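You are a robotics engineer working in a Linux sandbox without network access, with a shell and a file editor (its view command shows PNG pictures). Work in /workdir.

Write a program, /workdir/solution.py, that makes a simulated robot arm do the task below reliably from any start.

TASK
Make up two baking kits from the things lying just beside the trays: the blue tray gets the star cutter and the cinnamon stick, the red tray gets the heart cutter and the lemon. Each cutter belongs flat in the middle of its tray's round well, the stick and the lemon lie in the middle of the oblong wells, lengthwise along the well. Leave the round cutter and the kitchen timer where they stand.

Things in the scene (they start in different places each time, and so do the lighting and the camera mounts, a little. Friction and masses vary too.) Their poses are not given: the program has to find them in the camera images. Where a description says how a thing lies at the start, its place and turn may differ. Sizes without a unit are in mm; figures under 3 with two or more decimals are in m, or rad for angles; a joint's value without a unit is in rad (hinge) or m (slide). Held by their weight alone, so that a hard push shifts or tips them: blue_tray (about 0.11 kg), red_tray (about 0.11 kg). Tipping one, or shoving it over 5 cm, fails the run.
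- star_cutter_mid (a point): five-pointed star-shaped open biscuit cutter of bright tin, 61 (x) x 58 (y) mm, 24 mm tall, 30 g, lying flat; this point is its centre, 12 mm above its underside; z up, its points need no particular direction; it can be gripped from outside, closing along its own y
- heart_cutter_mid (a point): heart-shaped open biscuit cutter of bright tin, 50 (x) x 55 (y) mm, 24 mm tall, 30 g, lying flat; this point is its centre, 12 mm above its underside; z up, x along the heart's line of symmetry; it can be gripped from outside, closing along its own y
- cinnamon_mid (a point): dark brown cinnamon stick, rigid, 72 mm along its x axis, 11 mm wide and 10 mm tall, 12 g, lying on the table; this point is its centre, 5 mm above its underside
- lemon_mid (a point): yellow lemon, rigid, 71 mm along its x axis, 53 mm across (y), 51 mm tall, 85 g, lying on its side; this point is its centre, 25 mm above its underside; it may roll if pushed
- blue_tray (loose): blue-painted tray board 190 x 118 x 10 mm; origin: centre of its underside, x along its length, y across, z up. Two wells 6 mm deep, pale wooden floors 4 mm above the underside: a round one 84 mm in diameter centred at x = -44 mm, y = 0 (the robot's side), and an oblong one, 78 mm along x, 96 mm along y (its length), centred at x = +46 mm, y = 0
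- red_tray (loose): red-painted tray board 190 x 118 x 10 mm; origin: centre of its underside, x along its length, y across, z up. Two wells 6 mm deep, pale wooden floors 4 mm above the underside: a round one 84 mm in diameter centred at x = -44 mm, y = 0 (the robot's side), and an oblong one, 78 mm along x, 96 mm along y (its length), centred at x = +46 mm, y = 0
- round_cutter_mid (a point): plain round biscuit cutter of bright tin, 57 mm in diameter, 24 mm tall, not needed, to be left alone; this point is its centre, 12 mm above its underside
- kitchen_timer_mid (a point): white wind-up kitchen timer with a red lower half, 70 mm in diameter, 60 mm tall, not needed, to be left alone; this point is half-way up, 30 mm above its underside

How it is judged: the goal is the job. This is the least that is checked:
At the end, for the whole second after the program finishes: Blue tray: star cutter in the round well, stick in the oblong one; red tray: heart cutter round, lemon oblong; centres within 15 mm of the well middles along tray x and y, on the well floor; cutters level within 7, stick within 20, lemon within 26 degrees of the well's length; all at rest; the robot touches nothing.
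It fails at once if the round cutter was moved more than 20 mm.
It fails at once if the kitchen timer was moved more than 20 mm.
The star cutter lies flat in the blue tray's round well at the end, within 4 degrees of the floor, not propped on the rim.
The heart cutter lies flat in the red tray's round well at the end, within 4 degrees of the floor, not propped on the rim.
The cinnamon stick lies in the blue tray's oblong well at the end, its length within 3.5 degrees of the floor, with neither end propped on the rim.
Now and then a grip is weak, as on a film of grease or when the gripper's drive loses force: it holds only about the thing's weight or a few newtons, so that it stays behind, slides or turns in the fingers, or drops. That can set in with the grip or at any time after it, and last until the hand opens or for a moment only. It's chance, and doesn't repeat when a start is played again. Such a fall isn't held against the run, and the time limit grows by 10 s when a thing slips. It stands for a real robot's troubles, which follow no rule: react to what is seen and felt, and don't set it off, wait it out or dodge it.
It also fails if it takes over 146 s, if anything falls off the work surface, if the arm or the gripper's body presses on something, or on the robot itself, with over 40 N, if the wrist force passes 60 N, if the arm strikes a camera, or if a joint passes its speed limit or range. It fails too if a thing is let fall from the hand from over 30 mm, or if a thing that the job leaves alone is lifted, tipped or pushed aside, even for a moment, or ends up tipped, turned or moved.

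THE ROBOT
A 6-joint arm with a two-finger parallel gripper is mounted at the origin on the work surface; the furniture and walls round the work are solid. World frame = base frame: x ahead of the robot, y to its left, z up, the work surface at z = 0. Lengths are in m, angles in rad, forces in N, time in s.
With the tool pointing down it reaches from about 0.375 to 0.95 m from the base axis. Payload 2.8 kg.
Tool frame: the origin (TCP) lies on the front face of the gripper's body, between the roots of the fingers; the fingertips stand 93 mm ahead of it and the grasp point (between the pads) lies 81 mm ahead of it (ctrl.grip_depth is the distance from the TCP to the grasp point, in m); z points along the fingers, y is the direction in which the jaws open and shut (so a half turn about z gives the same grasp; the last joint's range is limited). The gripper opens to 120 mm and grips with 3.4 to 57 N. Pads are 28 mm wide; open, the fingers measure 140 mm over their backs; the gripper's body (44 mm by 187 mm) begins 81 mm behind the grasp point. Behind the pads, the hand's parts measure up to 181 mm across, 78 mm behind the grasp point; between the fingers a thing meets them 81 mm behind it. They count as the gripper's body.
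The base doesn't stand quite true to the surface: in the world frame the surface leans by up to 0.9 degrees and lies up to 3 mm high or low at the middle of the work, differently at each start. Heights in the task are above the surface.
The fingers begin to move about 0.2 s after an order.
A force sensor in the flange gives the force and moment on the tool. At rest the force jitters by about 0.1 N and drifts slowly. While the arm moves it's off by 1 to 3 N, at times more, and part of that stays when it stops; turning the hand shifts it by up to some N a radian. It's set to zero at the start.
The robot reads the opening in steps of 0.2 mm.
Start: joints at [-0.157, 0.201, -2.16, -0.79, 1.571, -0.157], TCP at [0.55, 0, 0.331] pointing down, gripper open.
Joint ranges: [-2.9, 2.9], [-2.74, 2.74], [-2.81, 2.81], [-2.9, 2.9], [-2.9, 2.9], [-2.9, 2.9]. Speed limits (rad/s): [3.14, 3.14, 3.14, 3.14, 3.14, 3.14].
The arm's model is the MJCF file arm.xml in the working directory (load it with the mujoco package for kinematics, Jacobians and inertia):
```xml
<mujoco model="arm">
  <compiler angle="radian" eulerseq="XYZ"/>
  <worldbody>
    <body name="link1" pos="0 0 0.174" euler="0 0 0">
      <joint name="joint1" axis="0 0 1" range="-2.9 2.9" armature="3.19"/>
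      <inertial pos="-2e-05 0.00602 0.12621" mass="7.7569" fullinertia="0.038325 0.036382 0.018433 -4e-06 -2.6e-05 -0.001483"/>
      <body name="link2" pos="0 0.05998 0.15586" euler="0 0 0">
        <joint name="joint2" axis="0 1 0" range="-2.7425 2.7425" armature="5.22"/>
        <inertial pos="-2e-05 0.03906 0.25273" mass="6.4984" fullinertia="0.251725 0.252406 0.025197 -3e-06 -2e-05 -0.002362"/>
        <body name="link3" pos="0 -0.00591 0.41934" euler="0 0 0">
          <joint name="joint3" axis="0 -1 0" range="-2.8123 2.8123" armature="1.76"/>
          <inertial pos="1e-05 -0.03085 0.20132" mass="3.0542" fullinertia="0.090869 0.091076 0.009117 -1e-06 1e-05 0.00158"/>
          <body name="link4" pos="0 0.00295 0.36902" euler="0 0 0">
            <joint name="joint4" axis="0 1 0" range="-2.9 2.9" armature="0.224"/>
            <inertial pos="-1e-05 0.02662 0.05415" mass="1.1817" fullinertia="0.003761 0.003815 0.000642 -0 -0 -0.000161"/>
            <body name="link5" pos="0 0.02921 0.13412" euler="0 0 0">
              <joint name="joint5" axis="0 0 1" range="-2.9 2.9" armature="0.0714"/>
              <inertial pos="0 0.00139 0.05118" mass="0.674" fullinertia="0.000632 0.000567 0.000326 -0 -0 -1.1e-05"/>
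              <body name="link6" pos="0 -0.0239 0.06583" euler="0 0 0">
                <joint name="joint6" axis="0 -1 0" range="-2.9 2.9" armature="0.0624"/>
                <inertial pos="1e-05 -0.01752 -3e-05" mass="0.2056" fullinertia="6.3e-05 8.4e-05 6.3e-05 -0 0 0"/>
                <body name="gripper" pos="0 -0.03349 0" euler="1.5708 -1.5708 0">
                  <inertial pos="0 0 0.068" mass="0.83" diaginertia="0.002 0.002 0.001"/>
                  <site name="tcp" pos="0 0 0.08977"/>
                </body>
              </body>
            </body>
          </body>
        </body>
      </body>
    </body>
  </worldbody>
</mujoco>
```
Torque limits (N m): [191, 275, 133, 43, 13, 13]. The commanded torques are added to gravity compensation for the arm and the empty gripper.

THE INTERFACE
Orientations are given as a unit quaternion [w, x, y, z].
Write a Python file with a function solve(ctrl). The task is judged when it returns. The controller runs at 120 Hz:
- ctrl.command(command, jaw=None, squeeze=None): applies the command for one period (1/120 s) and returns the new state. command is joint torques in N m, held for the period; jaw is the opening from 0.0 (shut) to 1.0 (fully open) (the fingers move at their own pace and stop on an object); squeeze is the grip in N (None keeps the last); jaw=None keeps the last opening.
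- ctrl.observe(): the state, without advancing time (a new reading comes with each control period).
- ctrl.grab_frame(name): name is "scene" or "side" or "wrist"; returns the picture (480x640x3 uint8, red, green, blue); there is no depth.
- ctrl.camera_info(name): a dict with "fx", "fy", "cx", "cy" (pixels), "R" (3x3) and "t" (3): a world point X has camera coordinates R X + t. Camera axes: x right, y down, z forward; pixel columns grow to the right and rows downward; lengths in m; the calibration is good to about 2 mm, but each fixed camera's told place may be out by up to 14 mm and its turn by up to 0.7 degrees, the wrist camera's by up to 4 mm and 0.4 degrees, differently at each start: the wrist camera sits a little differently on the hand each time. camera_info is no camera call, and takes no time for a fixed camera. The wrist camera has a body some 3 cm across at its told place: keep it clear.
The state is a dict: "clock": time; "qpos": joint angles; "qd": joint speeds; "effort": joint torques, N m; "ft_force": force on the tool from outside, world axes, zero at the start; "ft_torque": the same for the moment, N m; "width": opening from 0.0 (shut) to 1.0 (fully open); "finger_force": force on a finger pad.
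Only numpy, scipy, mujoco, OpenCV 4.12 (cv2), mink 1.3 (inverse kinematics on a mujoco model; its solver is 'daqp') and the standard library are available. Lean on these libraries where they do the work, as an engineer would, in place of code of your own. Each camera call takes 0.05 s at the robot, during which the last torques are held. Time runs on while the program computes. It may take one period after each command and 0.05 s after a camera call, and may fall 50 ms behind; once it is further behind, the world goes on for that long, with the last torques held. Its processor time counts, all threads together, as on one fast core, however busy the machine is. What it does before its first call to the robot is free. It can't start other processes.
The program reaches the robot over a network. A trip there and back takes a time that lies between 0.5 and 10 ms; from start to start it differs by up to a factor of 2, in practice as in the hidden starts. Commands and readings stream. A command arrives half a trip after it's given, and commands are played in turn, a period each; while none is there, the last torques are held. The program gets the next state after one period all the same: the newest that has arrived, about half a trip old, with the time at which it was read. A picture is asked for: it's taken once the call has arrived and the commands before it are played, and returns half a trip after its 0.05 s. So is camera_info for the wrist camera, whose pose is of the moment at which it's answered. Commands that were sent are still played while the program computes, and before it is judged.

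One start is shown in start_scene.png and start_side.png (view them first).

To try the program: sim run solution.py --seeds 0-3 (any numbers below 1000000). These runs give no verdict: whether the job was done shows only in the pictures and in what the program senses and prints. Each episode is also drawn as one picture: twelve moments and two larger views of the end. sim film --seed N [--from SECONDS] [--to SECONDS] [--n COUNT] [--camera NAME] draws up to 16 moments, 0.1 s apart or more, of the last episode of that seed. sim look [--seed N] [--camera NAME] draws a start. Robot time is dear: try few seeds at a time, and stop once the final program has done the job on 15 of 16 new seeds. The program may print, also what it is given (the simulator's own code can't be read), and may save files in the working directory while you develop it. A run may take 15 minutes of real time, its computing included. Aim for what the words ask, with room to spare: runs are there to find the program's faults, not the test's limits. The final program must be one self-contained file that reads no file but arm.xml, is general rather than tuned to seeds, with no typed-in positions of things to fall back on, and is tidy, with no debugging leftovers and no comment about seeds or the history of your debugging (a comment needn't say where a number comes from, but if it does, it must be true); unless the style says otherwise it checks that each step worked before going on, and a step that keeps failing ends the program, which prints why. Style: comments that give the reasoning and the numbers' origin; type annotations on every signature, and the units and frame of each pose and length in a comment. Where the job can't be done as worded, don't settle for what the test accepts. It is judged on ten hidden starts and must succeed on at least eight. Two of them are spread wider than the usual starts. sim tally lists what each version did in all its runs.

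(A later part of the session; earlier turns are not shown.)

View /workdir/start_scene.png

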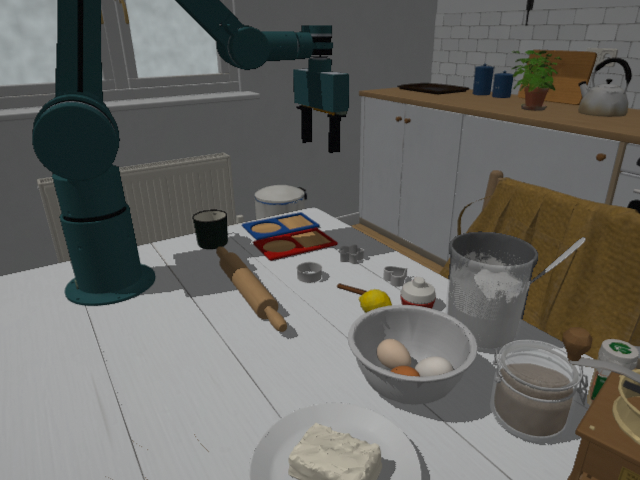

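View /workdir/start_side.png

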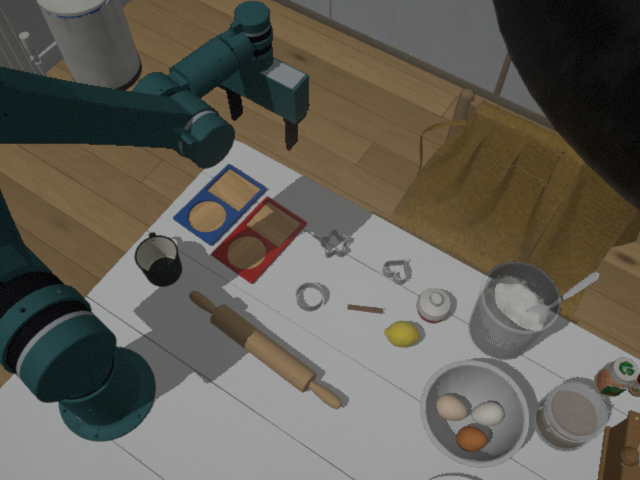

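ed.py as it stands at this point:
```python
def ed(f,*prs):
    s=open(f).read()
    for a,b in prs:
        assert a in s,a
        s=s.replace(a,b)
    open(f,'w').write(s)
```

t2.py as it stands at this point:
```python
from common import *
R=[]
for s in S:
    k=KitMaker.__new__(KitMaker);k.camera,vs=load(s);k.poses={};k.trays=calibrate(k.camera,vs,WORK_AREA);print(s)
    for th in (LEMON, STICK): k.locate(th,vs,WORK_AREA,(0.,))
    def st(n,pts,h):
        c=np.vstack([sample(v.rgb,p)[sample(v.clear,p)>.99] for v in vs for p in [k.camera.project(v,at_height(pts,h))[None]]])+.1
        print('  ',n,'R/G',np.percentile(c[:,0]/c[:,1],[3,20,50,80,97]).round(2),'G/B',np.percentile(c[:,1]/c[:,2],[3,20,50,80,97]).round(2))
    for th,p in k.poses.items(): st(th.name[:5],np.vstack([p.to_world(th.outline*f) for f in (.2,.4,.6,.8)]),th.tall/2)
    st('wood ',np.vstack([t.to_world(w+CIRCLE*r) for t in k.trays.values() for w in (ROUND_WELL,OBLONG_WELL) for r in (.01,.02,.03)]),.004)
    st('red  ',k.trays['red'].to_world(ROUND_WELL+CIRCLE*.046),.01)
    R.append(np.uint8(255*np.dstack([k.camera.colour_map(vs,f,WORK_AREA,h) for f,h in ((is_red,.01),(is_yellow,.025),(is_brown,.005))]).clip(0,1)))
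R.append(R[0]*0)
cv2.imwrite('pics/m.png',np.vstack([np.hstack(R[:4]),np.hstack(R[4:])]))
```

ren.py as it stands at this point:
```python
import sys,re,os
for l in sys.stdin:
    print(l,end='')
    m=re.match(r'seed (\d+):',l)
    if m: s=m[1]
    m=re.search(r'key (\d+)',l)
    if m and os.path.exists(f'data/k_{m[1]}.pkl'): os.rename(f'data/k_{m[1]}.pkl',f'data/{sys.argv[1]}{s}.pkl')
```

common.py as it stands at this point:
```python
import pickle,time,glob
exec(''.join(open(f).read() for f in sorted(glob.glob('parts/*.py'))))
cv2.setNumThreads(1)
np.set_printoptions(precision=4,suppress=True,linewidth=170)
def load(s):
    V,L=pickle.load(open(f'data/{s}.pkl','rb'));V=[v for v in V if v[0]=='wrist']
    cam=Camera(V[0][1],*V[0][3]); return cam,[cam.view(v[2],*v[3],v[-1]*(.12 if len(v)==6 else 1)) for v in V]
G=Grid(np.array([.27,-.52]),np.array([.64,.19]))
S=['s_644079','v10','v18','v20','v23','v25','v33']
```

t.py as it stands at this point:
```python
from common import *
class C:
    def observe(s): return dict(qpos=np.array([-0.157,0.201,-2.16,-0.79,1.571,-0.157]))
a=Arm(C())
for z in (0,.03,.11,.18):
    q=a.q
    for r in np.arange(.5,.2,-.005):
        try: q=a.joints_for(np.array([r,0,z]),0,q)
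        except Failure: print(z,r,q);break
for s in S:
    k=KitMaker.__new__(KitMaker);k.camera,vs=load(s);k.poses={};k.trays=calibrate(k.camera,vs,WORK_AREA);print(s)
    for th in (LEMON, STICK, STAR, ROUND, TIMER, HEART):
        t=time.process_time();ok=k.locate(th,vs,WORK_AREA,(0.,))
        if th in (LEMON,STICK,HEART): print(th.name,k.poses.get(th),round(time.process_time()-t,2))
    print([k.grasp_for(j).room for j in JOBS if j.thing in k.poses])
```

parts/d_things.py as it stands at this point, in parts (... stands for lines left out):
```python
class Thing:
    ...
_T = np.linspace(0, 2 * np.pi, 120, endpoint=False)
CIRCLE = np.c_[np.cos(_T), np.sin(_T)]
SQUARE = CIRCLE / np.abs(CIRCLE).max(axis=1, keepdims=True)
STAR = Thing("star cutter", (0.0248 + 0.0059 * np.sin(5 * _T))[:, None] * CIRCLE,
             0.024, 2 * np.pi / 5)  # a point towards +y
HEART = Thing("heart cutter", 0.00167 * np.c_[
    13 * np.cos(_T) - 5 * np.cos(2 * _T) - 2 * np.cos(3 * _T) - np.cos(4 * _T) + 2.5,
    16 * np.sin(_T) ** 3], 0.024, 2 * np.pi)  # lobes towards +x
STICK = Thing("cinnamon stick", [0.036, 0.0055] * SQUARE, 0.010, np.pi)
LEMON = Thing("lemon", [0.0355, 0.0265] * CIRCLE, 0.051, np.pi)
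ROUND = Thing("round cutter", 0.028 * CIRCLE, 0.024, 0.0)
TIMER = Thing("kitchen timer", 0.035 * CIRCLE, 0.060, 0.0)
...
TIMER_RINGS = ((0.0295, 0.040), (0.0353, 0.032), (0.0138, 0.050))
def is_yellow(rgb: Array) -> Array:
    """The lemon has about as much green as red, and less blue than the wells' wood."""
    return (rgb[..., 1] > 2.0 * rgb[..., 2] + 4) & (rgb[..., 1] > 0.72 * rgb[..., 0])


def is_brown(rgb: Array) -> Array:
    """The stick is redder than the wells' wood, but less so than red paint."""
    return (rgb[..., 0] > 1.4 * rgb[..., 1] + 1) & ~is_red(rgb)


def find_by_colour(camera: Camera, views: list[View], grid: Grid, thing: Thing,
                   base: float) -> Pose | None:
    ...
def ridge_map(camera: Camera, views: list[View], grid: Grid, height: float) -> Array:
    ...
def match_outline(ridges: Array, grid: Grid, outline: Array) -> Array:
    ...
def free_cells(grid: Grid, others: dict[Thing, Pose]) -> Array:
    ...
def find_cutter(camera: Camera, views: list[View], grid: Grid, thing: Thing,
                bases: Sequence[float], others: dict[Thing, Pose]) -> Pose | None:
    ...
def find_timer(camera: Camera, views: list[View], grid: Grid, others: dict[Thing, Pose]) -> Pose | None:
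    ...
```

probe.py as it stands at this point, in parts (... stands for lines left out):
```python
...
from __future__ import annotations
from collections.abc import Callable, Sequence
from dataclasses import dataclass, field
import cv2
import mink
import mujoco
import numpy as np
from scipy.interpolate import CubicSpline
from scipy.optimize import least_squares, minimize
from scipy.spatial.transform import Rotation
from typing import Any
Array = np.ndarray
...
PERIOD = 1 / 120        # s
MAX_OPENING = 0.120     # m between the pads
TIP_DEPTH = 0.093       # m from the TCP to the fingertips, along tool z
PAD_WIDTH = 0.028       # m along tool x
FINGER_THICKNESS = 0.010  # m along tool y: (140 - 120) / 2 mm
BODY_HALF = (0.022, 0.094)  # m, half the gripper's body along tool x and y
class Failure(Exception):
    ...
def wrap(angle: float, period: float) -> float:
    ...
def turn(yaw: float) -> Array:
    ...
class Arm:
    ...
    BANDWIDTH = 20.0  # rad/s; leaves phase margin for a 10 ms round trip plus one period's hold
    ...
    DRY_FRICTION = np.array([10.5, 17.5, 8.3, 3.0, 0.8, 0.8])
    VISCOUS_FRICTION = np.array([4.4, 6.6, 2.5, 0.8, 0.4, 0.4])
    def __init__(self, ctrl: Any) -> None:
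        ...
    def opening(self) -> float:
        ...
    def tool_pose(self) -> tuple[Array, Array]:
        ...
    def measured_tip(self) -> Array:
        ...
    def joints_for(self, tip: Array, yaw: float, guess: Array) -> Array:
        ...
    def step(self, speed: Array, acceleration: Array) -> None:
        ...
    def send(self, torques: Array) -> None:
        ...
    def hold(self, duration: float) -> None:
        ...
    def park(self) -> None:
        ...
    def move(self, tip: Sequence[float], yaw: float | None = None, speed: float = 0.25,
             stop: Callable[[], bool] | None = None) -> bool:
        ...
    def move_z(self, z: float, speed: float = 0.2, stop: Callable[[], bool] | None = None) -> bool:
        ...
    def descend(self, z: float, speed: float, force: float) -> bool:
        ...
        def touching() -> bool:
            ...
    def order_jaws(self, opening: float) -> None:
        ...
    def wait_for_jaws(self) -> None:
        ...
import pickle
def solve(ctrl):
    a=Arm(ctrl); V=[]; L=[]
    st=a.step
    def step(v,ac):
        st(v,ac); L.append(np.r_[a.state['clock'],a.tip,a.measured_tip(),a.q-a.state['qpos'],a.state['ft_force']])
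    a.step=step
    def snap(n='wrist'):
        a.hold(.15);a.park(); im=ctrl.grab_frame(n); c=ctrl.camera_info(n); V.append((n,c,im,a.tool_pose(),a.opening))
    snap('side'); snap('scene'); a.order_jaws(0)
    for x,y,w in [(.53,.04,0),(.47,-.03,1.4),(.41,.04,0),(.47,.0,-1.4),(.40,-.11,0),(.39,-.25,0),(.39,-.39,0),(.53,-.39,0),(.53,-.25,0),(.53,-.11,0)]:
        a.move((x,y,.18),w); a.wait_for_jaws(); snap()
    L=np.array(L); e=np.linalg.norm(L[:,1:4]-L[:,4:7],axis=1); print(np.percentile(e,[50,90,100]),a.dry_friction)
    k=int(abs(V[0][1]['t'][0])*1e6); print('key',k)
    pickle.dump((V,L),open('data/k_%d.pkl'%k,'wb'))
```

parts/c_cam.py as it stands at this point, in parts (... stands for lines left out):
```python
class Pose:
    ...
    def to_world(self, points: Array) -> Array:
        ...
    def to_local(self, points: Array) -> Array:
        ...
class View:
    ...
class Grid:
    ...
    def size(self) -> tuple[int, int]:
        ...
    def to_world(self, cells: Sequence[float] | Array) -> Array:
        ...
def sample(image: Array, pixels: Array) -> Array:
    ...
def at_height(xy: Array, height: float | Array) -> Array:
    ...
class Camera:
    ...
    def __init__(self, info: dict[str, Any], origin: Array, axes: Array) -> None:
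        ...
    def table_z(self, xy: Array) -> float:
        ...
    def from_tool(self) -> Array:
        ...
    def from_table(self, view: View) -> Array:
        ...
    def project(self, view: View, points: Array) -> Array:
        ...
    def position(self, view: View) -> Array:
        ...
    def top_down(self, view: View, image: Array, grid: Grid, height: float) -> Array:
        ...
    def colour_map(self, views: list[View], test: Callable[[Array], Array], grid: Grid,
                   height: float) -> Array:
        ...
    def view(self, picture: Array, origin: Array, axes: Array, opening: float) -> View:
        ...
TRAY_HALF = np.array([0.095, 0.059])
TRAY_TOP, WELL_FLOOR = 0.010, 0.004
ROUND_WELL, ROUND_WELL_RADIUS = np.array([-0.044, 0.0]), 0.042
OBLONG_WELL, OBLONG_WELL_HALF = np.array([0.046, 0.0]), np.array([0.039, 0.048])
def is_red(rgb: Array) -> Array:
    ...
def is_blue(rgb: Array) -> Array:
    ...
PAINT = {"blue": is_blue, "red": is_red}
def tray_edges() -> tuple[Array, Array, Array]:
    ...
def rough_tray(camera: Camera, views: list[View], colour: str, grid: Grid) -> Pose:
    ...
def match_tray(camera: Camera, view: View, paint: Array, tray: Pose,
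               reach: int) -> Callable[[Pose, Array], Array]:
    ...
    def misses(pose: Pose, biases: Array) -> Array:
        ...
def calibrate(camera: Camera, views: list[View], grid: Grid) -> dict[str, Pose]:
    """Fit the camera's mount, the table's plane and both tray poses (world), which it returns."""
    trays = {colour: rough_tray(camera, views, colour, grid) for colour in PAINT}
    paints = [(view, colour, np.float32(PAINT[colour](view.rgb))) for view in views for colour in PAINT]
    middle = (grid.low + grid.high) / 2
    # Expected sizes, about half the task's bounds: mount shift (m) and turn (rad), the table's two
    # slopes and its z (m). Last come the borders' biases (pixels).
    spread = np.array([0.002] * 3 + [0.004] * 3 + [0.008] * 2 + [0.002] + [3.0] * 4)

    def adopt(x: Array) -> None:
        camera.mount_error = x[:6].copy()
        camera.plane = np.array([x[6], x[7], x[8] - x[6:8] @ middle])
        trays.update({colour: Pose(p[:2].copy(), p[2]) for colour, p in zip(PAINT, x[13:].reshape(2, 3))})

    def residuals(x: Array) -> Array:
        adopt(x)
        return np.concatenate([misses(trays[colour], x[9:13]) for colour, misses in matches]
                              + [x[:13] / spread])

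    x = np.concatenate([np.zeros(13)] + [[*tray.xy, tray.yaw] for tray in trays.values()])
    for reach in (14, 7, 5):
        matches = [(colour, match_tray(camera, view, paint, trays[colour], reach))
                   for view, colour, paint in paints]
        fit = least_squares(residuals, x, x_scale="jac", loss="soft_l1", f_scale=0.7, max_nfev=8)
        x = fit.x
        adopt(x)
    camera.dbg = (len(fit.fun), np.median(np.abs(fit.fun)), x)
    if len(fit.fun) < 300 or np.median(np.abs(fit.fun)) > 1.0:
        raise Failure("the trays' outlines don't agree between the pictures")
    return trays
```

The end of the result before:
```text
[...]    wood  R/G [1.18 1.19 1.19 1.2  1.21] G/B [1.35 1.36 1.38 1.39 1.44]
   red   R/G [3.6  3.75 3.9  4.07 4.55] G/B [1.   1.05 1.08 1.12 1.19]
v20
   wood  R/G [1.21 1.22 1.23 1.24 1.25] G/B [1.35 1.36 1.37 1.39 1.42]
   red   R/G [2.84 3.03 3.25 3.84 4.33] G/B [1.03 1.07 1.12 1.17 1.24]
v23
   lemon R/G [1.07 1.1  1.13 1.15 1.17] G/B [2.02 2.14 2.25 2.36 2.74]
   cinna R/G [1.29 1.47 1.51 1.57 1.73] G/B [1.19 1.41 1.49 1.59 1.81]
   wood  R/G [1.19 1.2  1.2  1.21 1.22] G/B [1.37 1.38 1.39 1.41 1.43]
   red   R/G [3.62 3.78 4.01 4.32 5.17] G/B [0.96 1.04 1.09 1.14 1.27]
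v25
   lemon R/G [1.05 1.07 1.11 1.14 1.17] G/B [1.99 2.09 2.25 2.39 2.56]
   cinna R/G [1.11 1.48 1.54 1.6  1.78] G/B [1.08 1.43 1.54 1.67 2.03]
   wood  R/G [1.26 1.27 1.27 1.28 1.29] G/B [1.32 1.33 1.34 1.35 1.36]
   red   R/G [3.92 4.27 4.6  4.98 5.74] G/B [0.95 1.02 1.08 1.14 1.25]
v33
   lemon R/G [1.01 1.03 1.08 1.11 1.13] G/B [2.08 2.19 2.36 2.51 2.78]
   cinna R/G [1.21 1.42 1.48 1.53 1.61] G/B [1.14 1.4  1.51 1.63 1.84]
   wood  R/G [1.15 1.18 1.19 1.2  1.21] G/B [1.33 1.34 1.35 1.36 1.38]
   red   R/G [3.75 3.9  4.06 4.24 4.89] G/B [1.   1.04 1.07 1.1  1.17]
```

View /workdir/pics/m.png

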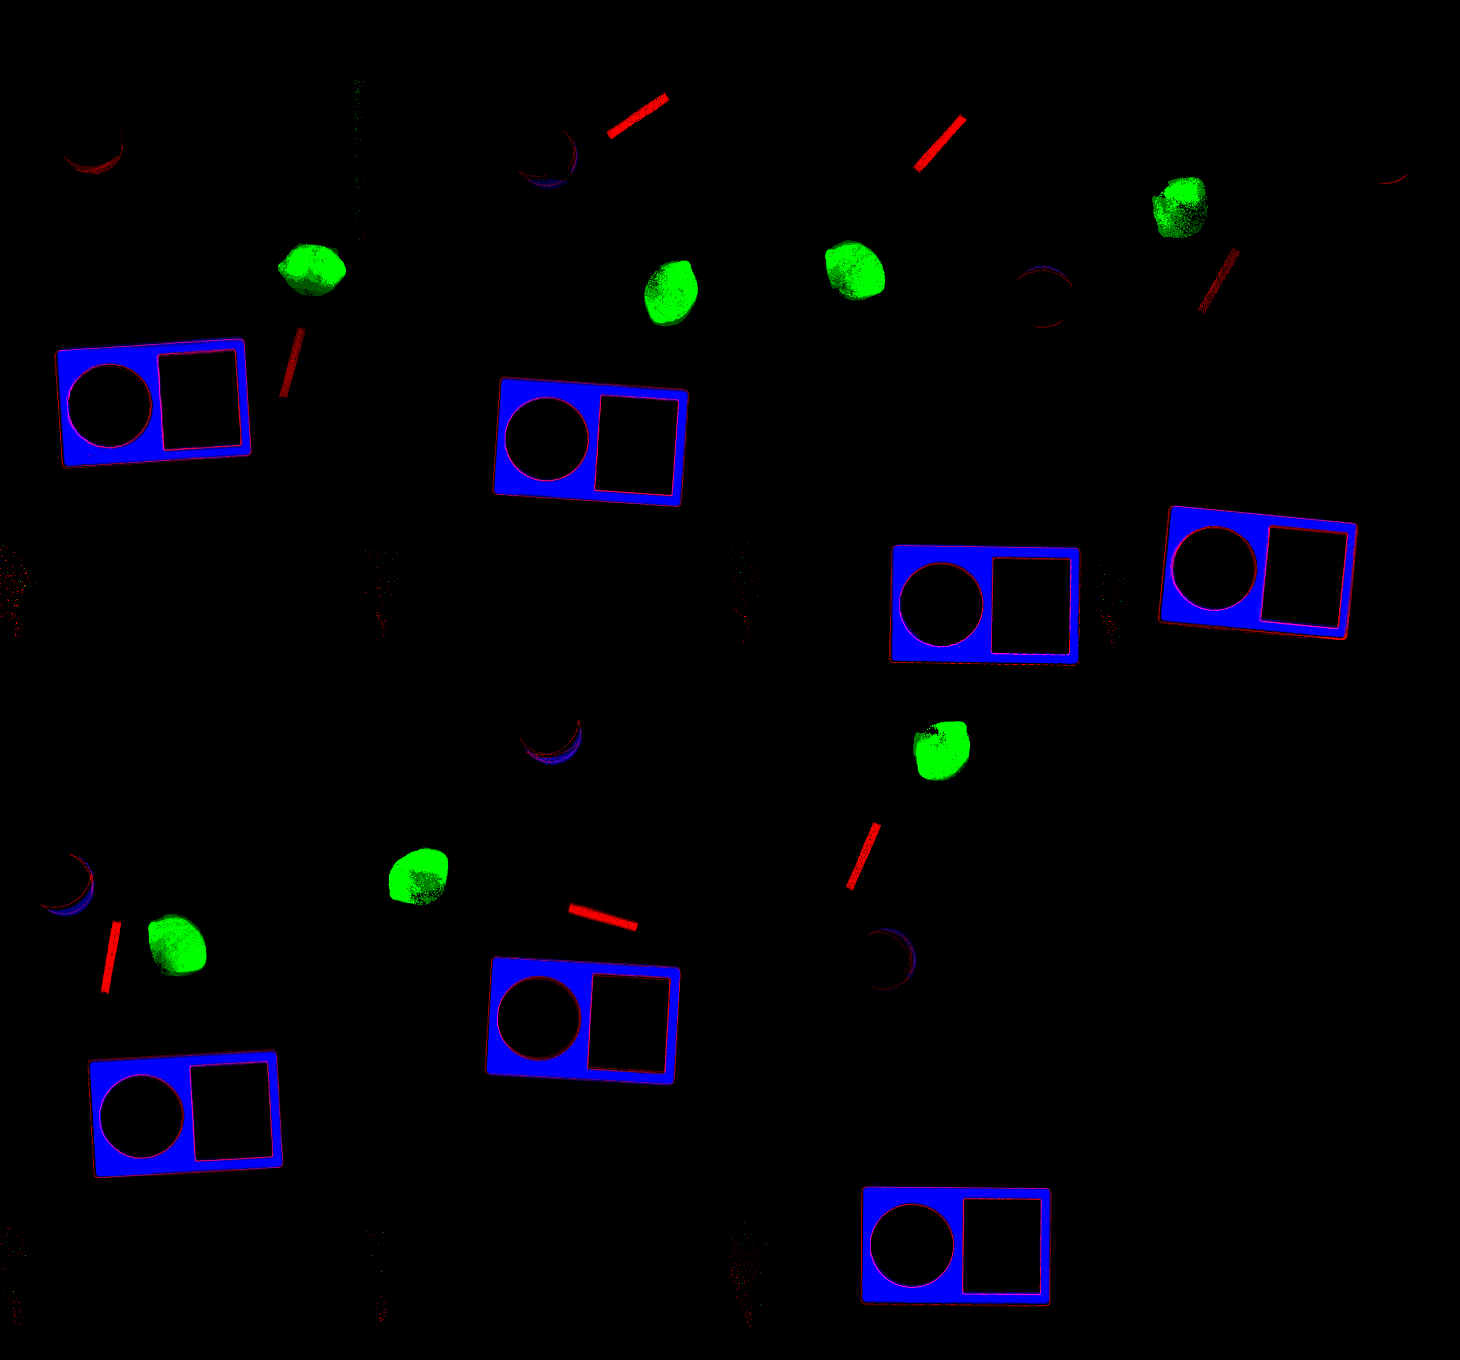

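```bash
cd /workdir; python3 - <<'E'
from ed import ed
ed('parts/d_things.py',
('''"""The lemon has about as much green as red, and less blue than the wells' wood."""
    return (rgb[..., 1] > 2.0 * rgb[..., 2] + 4) & (rgb[..., 1] > 0.72 * rgb[..., 0])''',
'''"""Green over blue is 2 or more on the lemon and about 1.4 on the wells' wood."""
    return (rgb[..., 1] > 1.58 * rgb[..., 2] + 2) & (rgb[..., 1] > 0.77 * rgb[..., 0])'''),
('''"""The stick is redder than the wells' wood, but less so than red paint."""
    return (rgb[..., 0] > 1.4 * rgb[..., 1] + 1) & ~is_red(rgb)''',
'''"""Red over green is 1.35 to 1.6 on the stick and up to 1.3 on the wells' wood: too close for a
    fixed limit, so the stick must be redder and darker than its surroundings."""
    paint = is_red(rgb)
    redness = np.where(paint, 1.25, (rgb[..., 0] + 1) / (rgb[..., 1] + 1)).clip(1.1, 2.0)
    # Both windows are wide enough to overlook the stick, which is at most 24 pixels across.
    around = cv2.medianBlur(np.uint8(100 * redness), 71) / 100
    light = cv2.morphologyEx(np.uint8(rgb[..., 1].clip(0, 255)), cv2.MORPH_CLOSE, np.ones((41, 41)))
    return (redness > around + 0.09) & (rgb[..., 1] < 0.75 * light) & ~paint'''))
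E
OMP_NUM_THREADS=1 python3 t2.py | grep -v -e wood -e red
cat > tail.py <<'E'

import pickle
_solve=solve
def solve(ctrl):
    V=[];L=[];cv=Camera.view;ci=Camera.__init__;sd=Arm.send;I=[]
    def init(s,*a): I.append(a);ci(s,*a)
    def view(s,*a): V.append(a);return cv(s,*a)
    def send(s,t):
        sd(s,t);L.append(np.r_[s.state['clock'],s.tip,s.measured_tip(),s.state['ft_force'],s.opening,s.state['finger_force'],s.state['qpos']])
    Camera.view=view;Camera.__init__=init;Arm.send=send
    k=int(abs(ctrl.camera_info('side')['t'][0])*1e6)
    try: _solve(ctrl)
    finally:
        print('key',k);pickle.dump((I[0],V,np.array(L)),open('data/k_%d.pkl'%k,'wb'))
E
cat > build.sh <<'E'
cat parts/*.py tail.py > dev.py
cat parts/*.py | grep -v -e '#DBG' -e 'camera.dbg' > solution.py
E
sh build.sh; sim run dev.py --seeds 1,20 | sed 's/np.float64//g;s/array//g' | python3 ren.py r
```

```text
s_644079
   lemon R/G [1.   1.01 1.07 1.13 1.16] G/B [1.91 2.09 2.2  2.35 2.51]
   cinna R/G [1.17 1.34 1.4  1.5  1.58] G/B [1.1  1.25 1.32 1.49 1.64]
v10
   lemon R/G [1.06 1.1  1.12 1.15 1.17] G/B [2.05 2.15 2.25 2.36 2.62]
   cinna R/G [1.23 1.48 1.54 1.61 1.75] G/B [1.16 1.41 1.53 1.7  2.02]
v18
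   lemon R/G [1.07 1.1  1.12 1.15 1.17] G/B [2.02 2.13 2.26 2.41 2.75]
   cinna R/G [1.27 1.46 1.5  1.55 1.7 ] G/B [1.18 1.41 1.49 1.6  1.93]
v20
   lemon R/G [1.04 1.07 1.11 1.14 1.16] G/B [1.78 2.01 2.11 2.3  2.55]
   cinna R/G [1.17 1.25 1.34 1.47 1.61] G/B [1.09 1.15 1.26 1.46 1.83]
v23
   lemon R/G [1.07 1.1  1.13 1.15 1.17] G/B [2.01 2.14 2.25 2.36 2.7 ]
   cinna R/G [1.29 1.47 1.51 1.56 1.72] G/B [1.19 1.41 1.49 1.59 1.9 ]
v25
   lemon R/G [1.05 1.07 1.1  1.14 1.17] G/B [2.01 2.08 2.23 2.39 2.52]
   cinna R/G [1.12 1.47 1.53 1.61 1.8 ] G/B [1.08 1.43 1.54 1.68 2.04]
v33
   lemon R/G [1.01 1.03 1.08 1.11 1.13] G/B [2.08 2.18 2.36 2.51 2.79]
   cinna R/G [1.21 1.42 1.48 1.53 1.62] G/B [1.14 1.41 1.52 1.63 1.87]
seed 1: ran (72.49 s, 5.82 s of it while the program computed)
  peaks (forces smoothed over 0.04 s; joint_speed as a share of its limit): {'wrist_N': 3.88, 'joint_speed': 0.64}
  printed:
       cal (936, (0.5096449624899683)) [ -2.5   0.1   0.6  -2.9  -2.2  -2.  -13.3  -4.8  -0.8] {'blue': Pose(xy=([ 0.46069196, -0.07810251]), yaw=(0.08861818743461272), base=0.0), 'red': Pose(xy=([0.51317552, 0.09210512]), yaw=(-0.01799428641335193), base=0.0)}
       score star cutter 0.4 Pose(xy=([ 0.552, -0.368]), yaw=(0.77), base=0.0)
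       score round cutter 0.44 Pose(xy=([ 0.455, -0.239]), yaw=(0.0), base=0.0)
       timer 0.46 [ 0.579 -0.21 ] 0.1274694949388504
       score heart cutter 0.54 Pose(xy=([ 0.345, -0.249]), yaw=(5.180000000000001), base=0.0)
       look cinnamon stick Pose(xy=([ 0.53116859, -0.28454174]), yaw=(-0.25176077043869455), base=0.0) [-0.7  0.2]
       touch 6.778309050971612e-05
       grip Grasp(hand=Pose(xy=([ 0.53116859, -0.28454174]), yaw=(-0.2517607704386945), base=0.0015), width=0.011, opening=0.028999999999999998, ground=(0.0), room=0.009) 0.010552964690206527 15.000060166348703
       route [([ 0.50661104, -0.07417989])] 0.096 -1.4821781393602838
       down 1.0 0.010552964690206527 14.999235072755255
       look cinnamon stick Pose(xy=([ 0.50761799, -0.07442253]), yaw=(-1.4794740492731226), base=0.004) [0.3 0.1]
     28.3 s  the cinnamon stick lies in its well
       RESULT cinnamon stick [ 1.1 -0.5] 0
       score star cutter 0.34 Pose(xy=([ 0.5529, -0.3685]), yaw=(0.77), base=(0.004))
       look star cutter Pose(xy=([ 0.5529, -0.3685]), yaw=(0.77), base=0.0) [ 0.9 -0.5]
       grip Grasp(hand=Pose(xy=([ 0.55109005, -0.36663343]), yaw=(0.77), base=0.009), width=0.058, opening=0.076, ground=(0.0), room=0.009) 0.05754663557628247 14.91172501911251
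       route [([ 0.41505467, -0.08013004])] 0.087 0.77
       down 1.1 0.05754663557628247 14.914783238354516
       score star cutter 0.65 Pose(xy=([ 0.41658588, -0.08200462]), yaw=(0.77), base=(0.004))
       look star cutter Pose(xy=([ 0.41658588, -0.08200462]), yaw=(0.77), base=0.004) [-0.5  0.2]
     41.5 s  the star cutter lies in its well
       RESULT star cutter [-0.3  0. ] -51
       score heart cutter 0.37 Pose(xy=([ 0.3466, -0.2495]), yaw=(5.180000000000001), base=(0.004))
       look heart cutter Pose(xy=([ 0.3466, -0.2495]), yaw=(5.180000000000001), base=0.0) [ 1.6 -0.5]
       grip Grasp(hand=Pose(xy=([ 0.34930453, -0.25485589]), yaw=(-1.1031853071795856), base=0.009), width=0.055, opening=0.073, ground=(0.0), room=0.009) 0.05474350433044637 14.996803188511194
       route [([0.47188718, 0.08754094])] 0.064 -1.1031853071795856
       down 1.5 0.05474350433044637 15.01533545086886
       score heart cutter 0.66 Pose(xy=([0.46899227, 0.09432009]), yaw=(5.180000000000001), base=(0.004))
       look heart cutter Pose(xy=([0.46899227, 0.09432009]), yaw=(5.180000000000001), base=0.004) [-0.5  1.6]
     54.1 s  the heart cutter lies in its well
       RESULT heart cutter [-0.2  1.4] 28
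       look lemon Pose(xy=([ 0.46491834, -0.33505416]), yaw=(-1.4893218392624403), base=0.0) [0.1 0.8]
       grip Grasp(hand=Pose(xy=([ 0.46491834, -0.33505416]), yaw=(-1.4893218392624403), base=0.011), width=0.054, opening=0.072, ground=(0.0), room=0.009) 0.05078614257161891 19.999522631114814
       route [([ 0.56      , -0.33505416]), ([0.55916808, 0.09127742])] 0.096 -1.5887906132082485
       down 1.8 0.05078614257161891 20.0008083373541
       look lemon Pose(xy=([0.55955422, 0.09108728]), yaw=(1.5526118946873517), base=0.004) [-0.3 -0.1]
     71.1 s  the lemon lies in its well
       RESULT lemon [ 0.4 -0.2] 0
     71.1 s  both kits are made up
    key 415610
seed 20: ran (65.03 s, 6.15 s of it while the program computed)
  peaks (forces smoothed over 0.04 s; joint_speed as a share of its limit): {'wrist_N': 3.6, 'joint_speed': 0.64}
  printed:
       cal (1095, (0.4141849921477585)) [  1.1  -1.5  -1.   -5.5  -5.1  -1.3   6.3 -14.2   0.5] {'blue': Pose(xy=([ 0.48720669, -0.07109762]), yaw=(0.00462196622517112), base=0.0), 'red': Pose(xy=([0.43281306, 0.07227264]), yaw=(0.09693103047424509), base=0.0)}
       score star cutter 0.58 Pose(xy=([ 0.534, -0.238]), yaw=(1.1900000000000002), base=0.0)
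       score round cutter 0.67 Pose(xy=([ 0.458, -0.346]), yaw=(0.0), base=0.0)
       timer 0.35 [ 0.56  -0.347] 0.11288818717002869
       score heart cutter 0.51 Pose(xy=([ 0.362, -0.424]), yaw=(5.040000000000001), base=0.0)
       look cinnamon stick Pose(xy=([ 0.39390046, -0.22025725]), yaw=(-1.0437597280601731), base=0.0) [-0.1  0.1]
       touch -0.00014985922821408263
       grip Grasp(hand=Pose(xy=([ 0.39390046, -0.22025725]), yaw=(-1.0437597280601731), base=0.0015), width=0.011, opening=0.028999999999999998, ground=(0.0), room=0.009) 0.010552964690206527 14.999957887921482
       route [([ 0.53320552, -0.07108186])] 0.027999999999999997 -1.5661743605697254
       down -0.4 0.010552964690206527 17.72755739337299
       look cinnamon stick Pose(xy=([ 0.53872982, -0.0703716 ]), yaw=(-1.5629198317098687), base=0.004) [5.2 0.9]
     26.3 s  the cinnamon stick lies in its well
       RESULT cinnamon stick [5.5 0.5] 0
       score star cutter 0.57 Pose(xy=([ 0.5335, -0.2385]), yaw=(1.1900000000000002), base=(0.004))
       look star cutter Pose(xy=([ 0.5335, -0.2385]), yaw=(1.1900000000000002), base=0.0) [-0.5 -0.5]
       grip Grasp(hand=Pose(xy=([ 0.53108624, -0.23753368]), yaw=(-1.9515926535897927), base=0.009), width=0.058, opening=0.076, ground=(0.0), room=0.009) 0.057216855429713526 14.999378252861959
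       route [([ 0.44064016, -0.07088802])] 0.027999999999999997 -1.7303047112279946
       down 2.3 0.05655729513657561 14.471474937527091
       score star cutter 0.68 Pose(xy=([ 0.44368753, -0.06723556]), yaw=(0.07), base=(0.004))
       look star cutter Pose(xy=([ 0.44368753, -0.06723556]), yaw=(0.07), base=0.004) [0.2 4.4]
     34.9 s  the star cutter lies in its well
       RESULT star cutter [0.5 4.1] -86
       score heart cutter 0.47 Pose(xy=([ 0.3615, -0.4238]), yaw=(5.040000000000001), base=(-0.004))
       look heart cutter Pose(xy=([ 0.3615, -0.4238]), yaw=(5.040000000000001), base=0.0) [-0.5  0.2]
       grip Grasp(hand=Pose(xy=([ 0.36343069, -0.42948088]), yaw=(-1.2431853071795855), base=0.009), width=0.055, opening=0.073, ground=(0.0), room=0.009) 0.05474350433044637 14.999444781860802
       route [([0.39095029, 0.06233347])] 0.087 -1.2431853071795855
       down 2.5 0.05474350433044637 15.0008990324568
       score heart cutter 0.69 Pose(xy=([0.38896234, 0.0680244 ]), yaw=(5.040000000000001), base=(0.0))
       look heart cutter Pose(xy=([0.38896234, 0.0680244 ]), yaw=(5.040000000000001), base=0.004) [-0.5  0.2]
     49.1 s  the heart cutter lies in its well
       RESULT heart cutter [-0.1  0. ] 13
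       look lemon Pose(xy=([ 0.35585765, -0.29347617]), yaw=(-0.9646884426944663), base=0.0) [ 0.1 -0. ]
       grip Grasp(hand=Pose(xy=([ 0.35585765, -0.29347617]), yaw=(-0.9646884426944664), base=0.011), width=0.054, opening=0.072, ground=(0.0), room=0.009) 0.050951032644903395 19.999766888504382
       route [([0.47859713, 0.07672449])] 0.064 -1.4738652963206516
       down 2.3 0.050951032644903395 19.999882494594203
       look lemon Pose(xy=([0.47843965, 0.07640549]), yaw=(-1.4809197576137225), base=0.004) [-0.3 -0. ]
     63.7 s  the lemon lies in its well
       RESULT lemon [-0.2 -0.3] 0
     63.7 s  both kits are made up
    key 418217
seed 1 drawn, picture: /workdir/pics/film_13_1.png
seed 20 drawn, picture: /workdir/pics/film_13_20.png
2 run
```

View /workdir/pics/film_13_20.png

```bash
cd /workdir; cat >> common.py <<'E'
def loadr(s):
    I,V,L=pickle.load(open(f'data/{s}.pkl','rb'));cam=Camera(*I);vs=[cam.view(*v) for v in V[:13]];tr=calibrate(cam,vs,WORK_AREA)
    return cam,vs+[cam.view(*v) for v in V[13:]],tr,L
def sheet(I,n=4,w=480):
    I=[cv2.resize(np.uint8(np.clip(i,0,255)),(w,w*i.shape[0]//i.shape[1]))[...,::-1] for i in I];I+=[I[0]*0]*(-len(I)%n)
    cv2.imwrite('pics/m.png',np.vstack([np.hstack(I[i:i+n]) for i in range(0,len(I),n)]))
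E
cat > t.py <<'E'
from common import *
cam,vs,tr,L=loadr('r20');v1=loadr('r1')[1]
sheet([v.rgb for v in vs[13:21]+v1[17:25]])
for r in L[(L[:,0]>22)&(L[:,0]<25)][::7]: print(r[0].round(2),(r[4:7]*1e3).round(1),((r[4:7]-r[1:4])*1e3).round(1),r[7:12].round(3))
E
python3 t.py
```

View /workdir/pics/m.png

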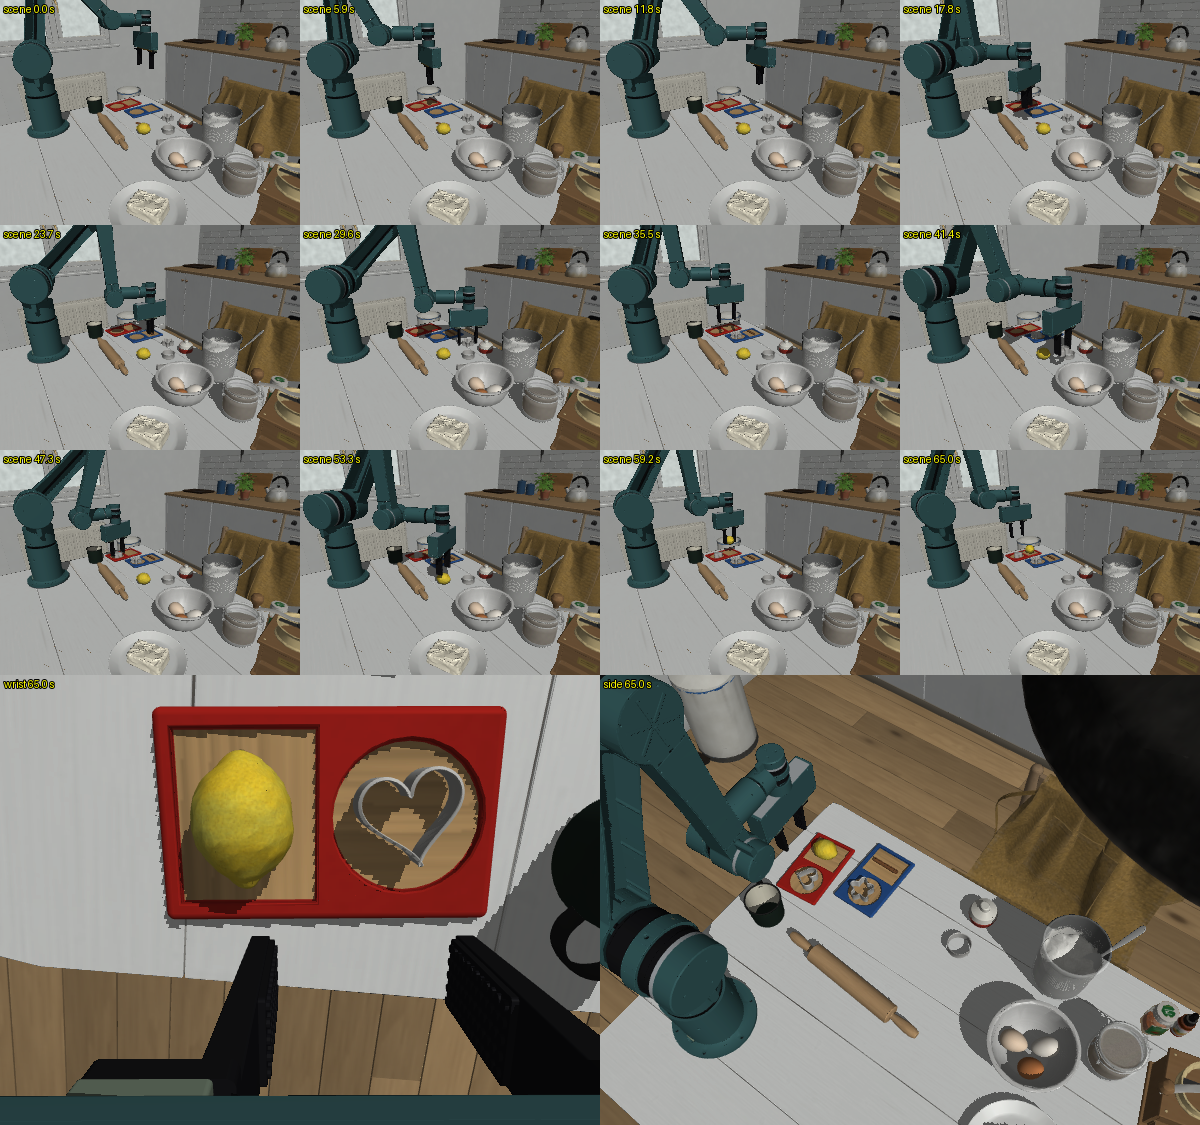

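```text
22.01 [ 464.9 -144.2   29.5] [-0.1  0.1 -0.3] [ 4.485 -2.597  0.35   0.011 14.999]
22.07 [ 474.9 -133.6   29.5] [-0.   0.1 -0.2] [ 5.017 -1.546  0.445  0.011 14.999]
22.12 [ 484.6 -123.2   29.6] [0.  0.  0.1] [ 4.808 -1.107 -0.267  0.011 15.   ]
22.18 [ 493.9 -113.3   29.8] [0.1 0.  0.4] [ 4.981 -1.134  0.967  0.011 15.   ]
22.24 [ 502.6 -104.1   29.6] [0.1 0.  0.3] [ 4.652 -1.937 -0.082  0.011 14.999]
22.3 [510.2 -95.7  29.3] [-0.  0.  0.] [ 6.532 -2.621 -0.925  0.011 15.   ]
22.36 [517.2 -88.3  29.3] [0.1 0.  0.1] [ 4.896 -2.935  0.416  0.011 15.   ]
22.42 [523.1 -82.   29.3] [0.1 0.1 0.1] [ 5.662 -2.401 -0.038  0.011 14.999]
22.48 [527.6 -77.1  29.2] [0.1 0.1 0. ] [ 5.63  -2.675  0.272  0.011 15.   ]
22.53 [530.8 -73.6  29.2] [0.1 0.1 0.1] [ 5.586 -2.327  0.801  0.011 15.   ]
22.59 [532.8 -71.6  29.3] [0.1 0.1 0.2] [ 5.971 -2.199  1.121  0.011 15.   ]
22.65 [533.4 -71.1  29.5] [ 0.2 -0.   0.4] [ 5.651 -2.205  0.213  0.011 15.   ]
22.71 [533.  -71.5  29.3] [-0.2 -0.4  0.2] [ 5.56  -3.056 -0.445  0.011 15.   ]
22.77 [533.3 -71.2  29. ] [ 0.1 -0.2  0.5] [ 5.422 -3.808  1.167  0.011 14.999]
22.82 [533.2 -71.3  26.1] [-0.  -0.2  0. ] [ 5.638 -3.236  0.129  0.011 14.999]
22.88 [533.  -71.3  21.7] [-0.3 -0.2 -0.4] [ 6.336 -2.814  0.315  0.011 15.   ]
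22.94 [533.2 -71.3  17.4] [-0.  -0.2 -0.3] [ 5.492 -2.558  0.166  0.011 14.999]
23.0 [533.2 -71.4  13.4] [-0.  -0.3 -0.2] [ 5.199 -3.038 -0.424  0.011 14.999]
23.06 [533.1 -71.3  10.7] [-0.1 -0.3 -0.2] [ 5.601 -3.213 -1.415  0.011 14.999]
23.12 [533.  -71.3  10. ] [-0.2 -0.2 -0.1] [ 4.943 -3.208 -1.751  0.011 15.   ]
23.18 [533.6 -71.4  10.6] [ 0.4 -0.3  0.5] [ 6.058 -3.339  0.077  0.011 15.   ]
23.23 [533.3 -71.4  10.3] [ 0.1 -0.3  0.3] [ 5.557 -3.175 -0.013  0.011 14.999]
23.29 [533.3 -71.4  10.4] [ 0.1 -0.3  0.4] [ 5.622 -3.262  0.303  0.011 14.998]
23.35 [533.2 -71.3   9.9] [-0.  -0.3  0.2] [ 5.214 -3.392  0.171  0.011 15.   ]
23.41 [532.3 -71.1   8.6] [-1.   0.  -0.7] [ 5.119 -2.818 -0.183  0.011 14.999]
23.47 [532.1 -71.    8. ] [-1.1  0.1 -0.8] [ 5.235 -2.953  0.133  0.011 15.   ]
23.52 [532.4 -71.1   7.9] [-0.8 -0.  -0.4] [ 5.381 -3.264 -0.004  0.011 15.   ]
23.58 [532.6 -71.2   7.4] [-0.6 -0.1 -0.2] [ 4.978 -3.36  -0.099  0.011 15.   ]
23.64 [533.1 -71.3   6.9] [-0.1 -0.2 -0.1] [ 5.246 -2.944 -0.031  0.011 15.001]
23.7 [533.2 -71.4   6.3] [-0.  -0.3  0.1] [ 5.191 -2.325 -0.303  0.011 15.   ]
23.76 [533.4 -71.4   5.8] [ 0.2 -0.3  0.3] [ 5.227 -2.414  1.015  0.011 15.   ]
23.82 [533.6 -71.4   5.2] [ 0.3 -0.3  0.4] [ 4.911 -3.095  0.941  0.011 15.   ]
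23.88 [533.6 -71.5   4.7] [ 0.1 -0.   0. ] [ 5.519 -3.106  4.333  0.011 17.113]
23.93 [533.6 -71.5   4.7] [ 0.1 -0.   0. ] [ 5.162 -2.767  1.684  0.011 15.869]
23.99 [533.6 -71.5   4.7] [ 0.1 -0.   0. ] [ 4.9   -2.763  1.501  0.011 16.101]
24.05 [533.6 -71.5   4.7] [ 0.1 -0.   0. ] [ 5.218 -3.18   2.138  0.011 16.232]
24.11 [533.5 -71.6   4.7] [-0.1 -0.1  0. ] [ 3.595 -3.459  3.626  0.015  2.127]
24.17 [533.6 -71.5   4.7] [ 0.1 -0.1  0. ] [ 4.659 -4.004  3.234  0.02   1.748]
24.22 [533.5 -71.6   4.7] [-0.  -0.1 -0. ] [ 4.459 -3.569  2.324  0.022  1.561]
24.28 [533.3 -71.5   6. ] [-0.2 -0.  -0.4] [ 5.552 -2.91  -0.854  0.022  0.   ]
24.34 [534.3 -71.7  10. ] [ 0.7 -0.2  0.4] [ 5.96  -3.261 -0.445  0.022  0.   ]
24.4 [534.3 -71.7  14.5] [ 0.7 -0.2  0.5] [ 5.333 -2.901 -0.234  0.023  0.   ]
24.46 [533.8 -71.5  18.7] [ 0.3 -0.1  0.2] [ 5.338 -2.493 -0.405  0.023  0.   ]
24.52 [533.7 -71.5  22.3] [ 0.2 -0.   0.1] [ 4.833 -2.246  0.124  0.023  0.   ]
24.58 [533.8 -71.5  24.5] [ 0.2 -0.   0.1] [ 4.865 -2.693  0.362  0.023  0.   ]
24.63 [533.7 -71.5  24.7] [ 0.2 -0.  -0.4] [ 5.473 -2.427 -1.764  0.023  0.   ]
24.69 [532.5 -71.4  28.7] [-1.   0.1 -1.2] [ 4.067 -2.398 -1.878  0.023  0.   ]
24.75 [533.8 -71.5  39.3] [ 0.3 -0.   0.2] [ 5.361 -3.436 -0.563  0.023  0.   ]
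24.81 [534.1 -71.7  52.2] [ 0.5 -0.3  0.6] [ 4.544 -3.21  -1.225  0.023  0.   ]
24.87 [533.8 -71.5  66.4] [ 0.3 -0.1  0.4] [ 5.905 -2.997 -0.464  0.023  0.   ]
24.92 [533.8 -71.5  81. ] [ 0.3 -0.1  0.4] [ 5.809 -2.428  0.49   0.023  0.   ]
24.98 [533.9 -71.5  94. ] [ 0.3 -0.   0.4] [ 5.    -4.433  1.301  0.023  0.   ]
```

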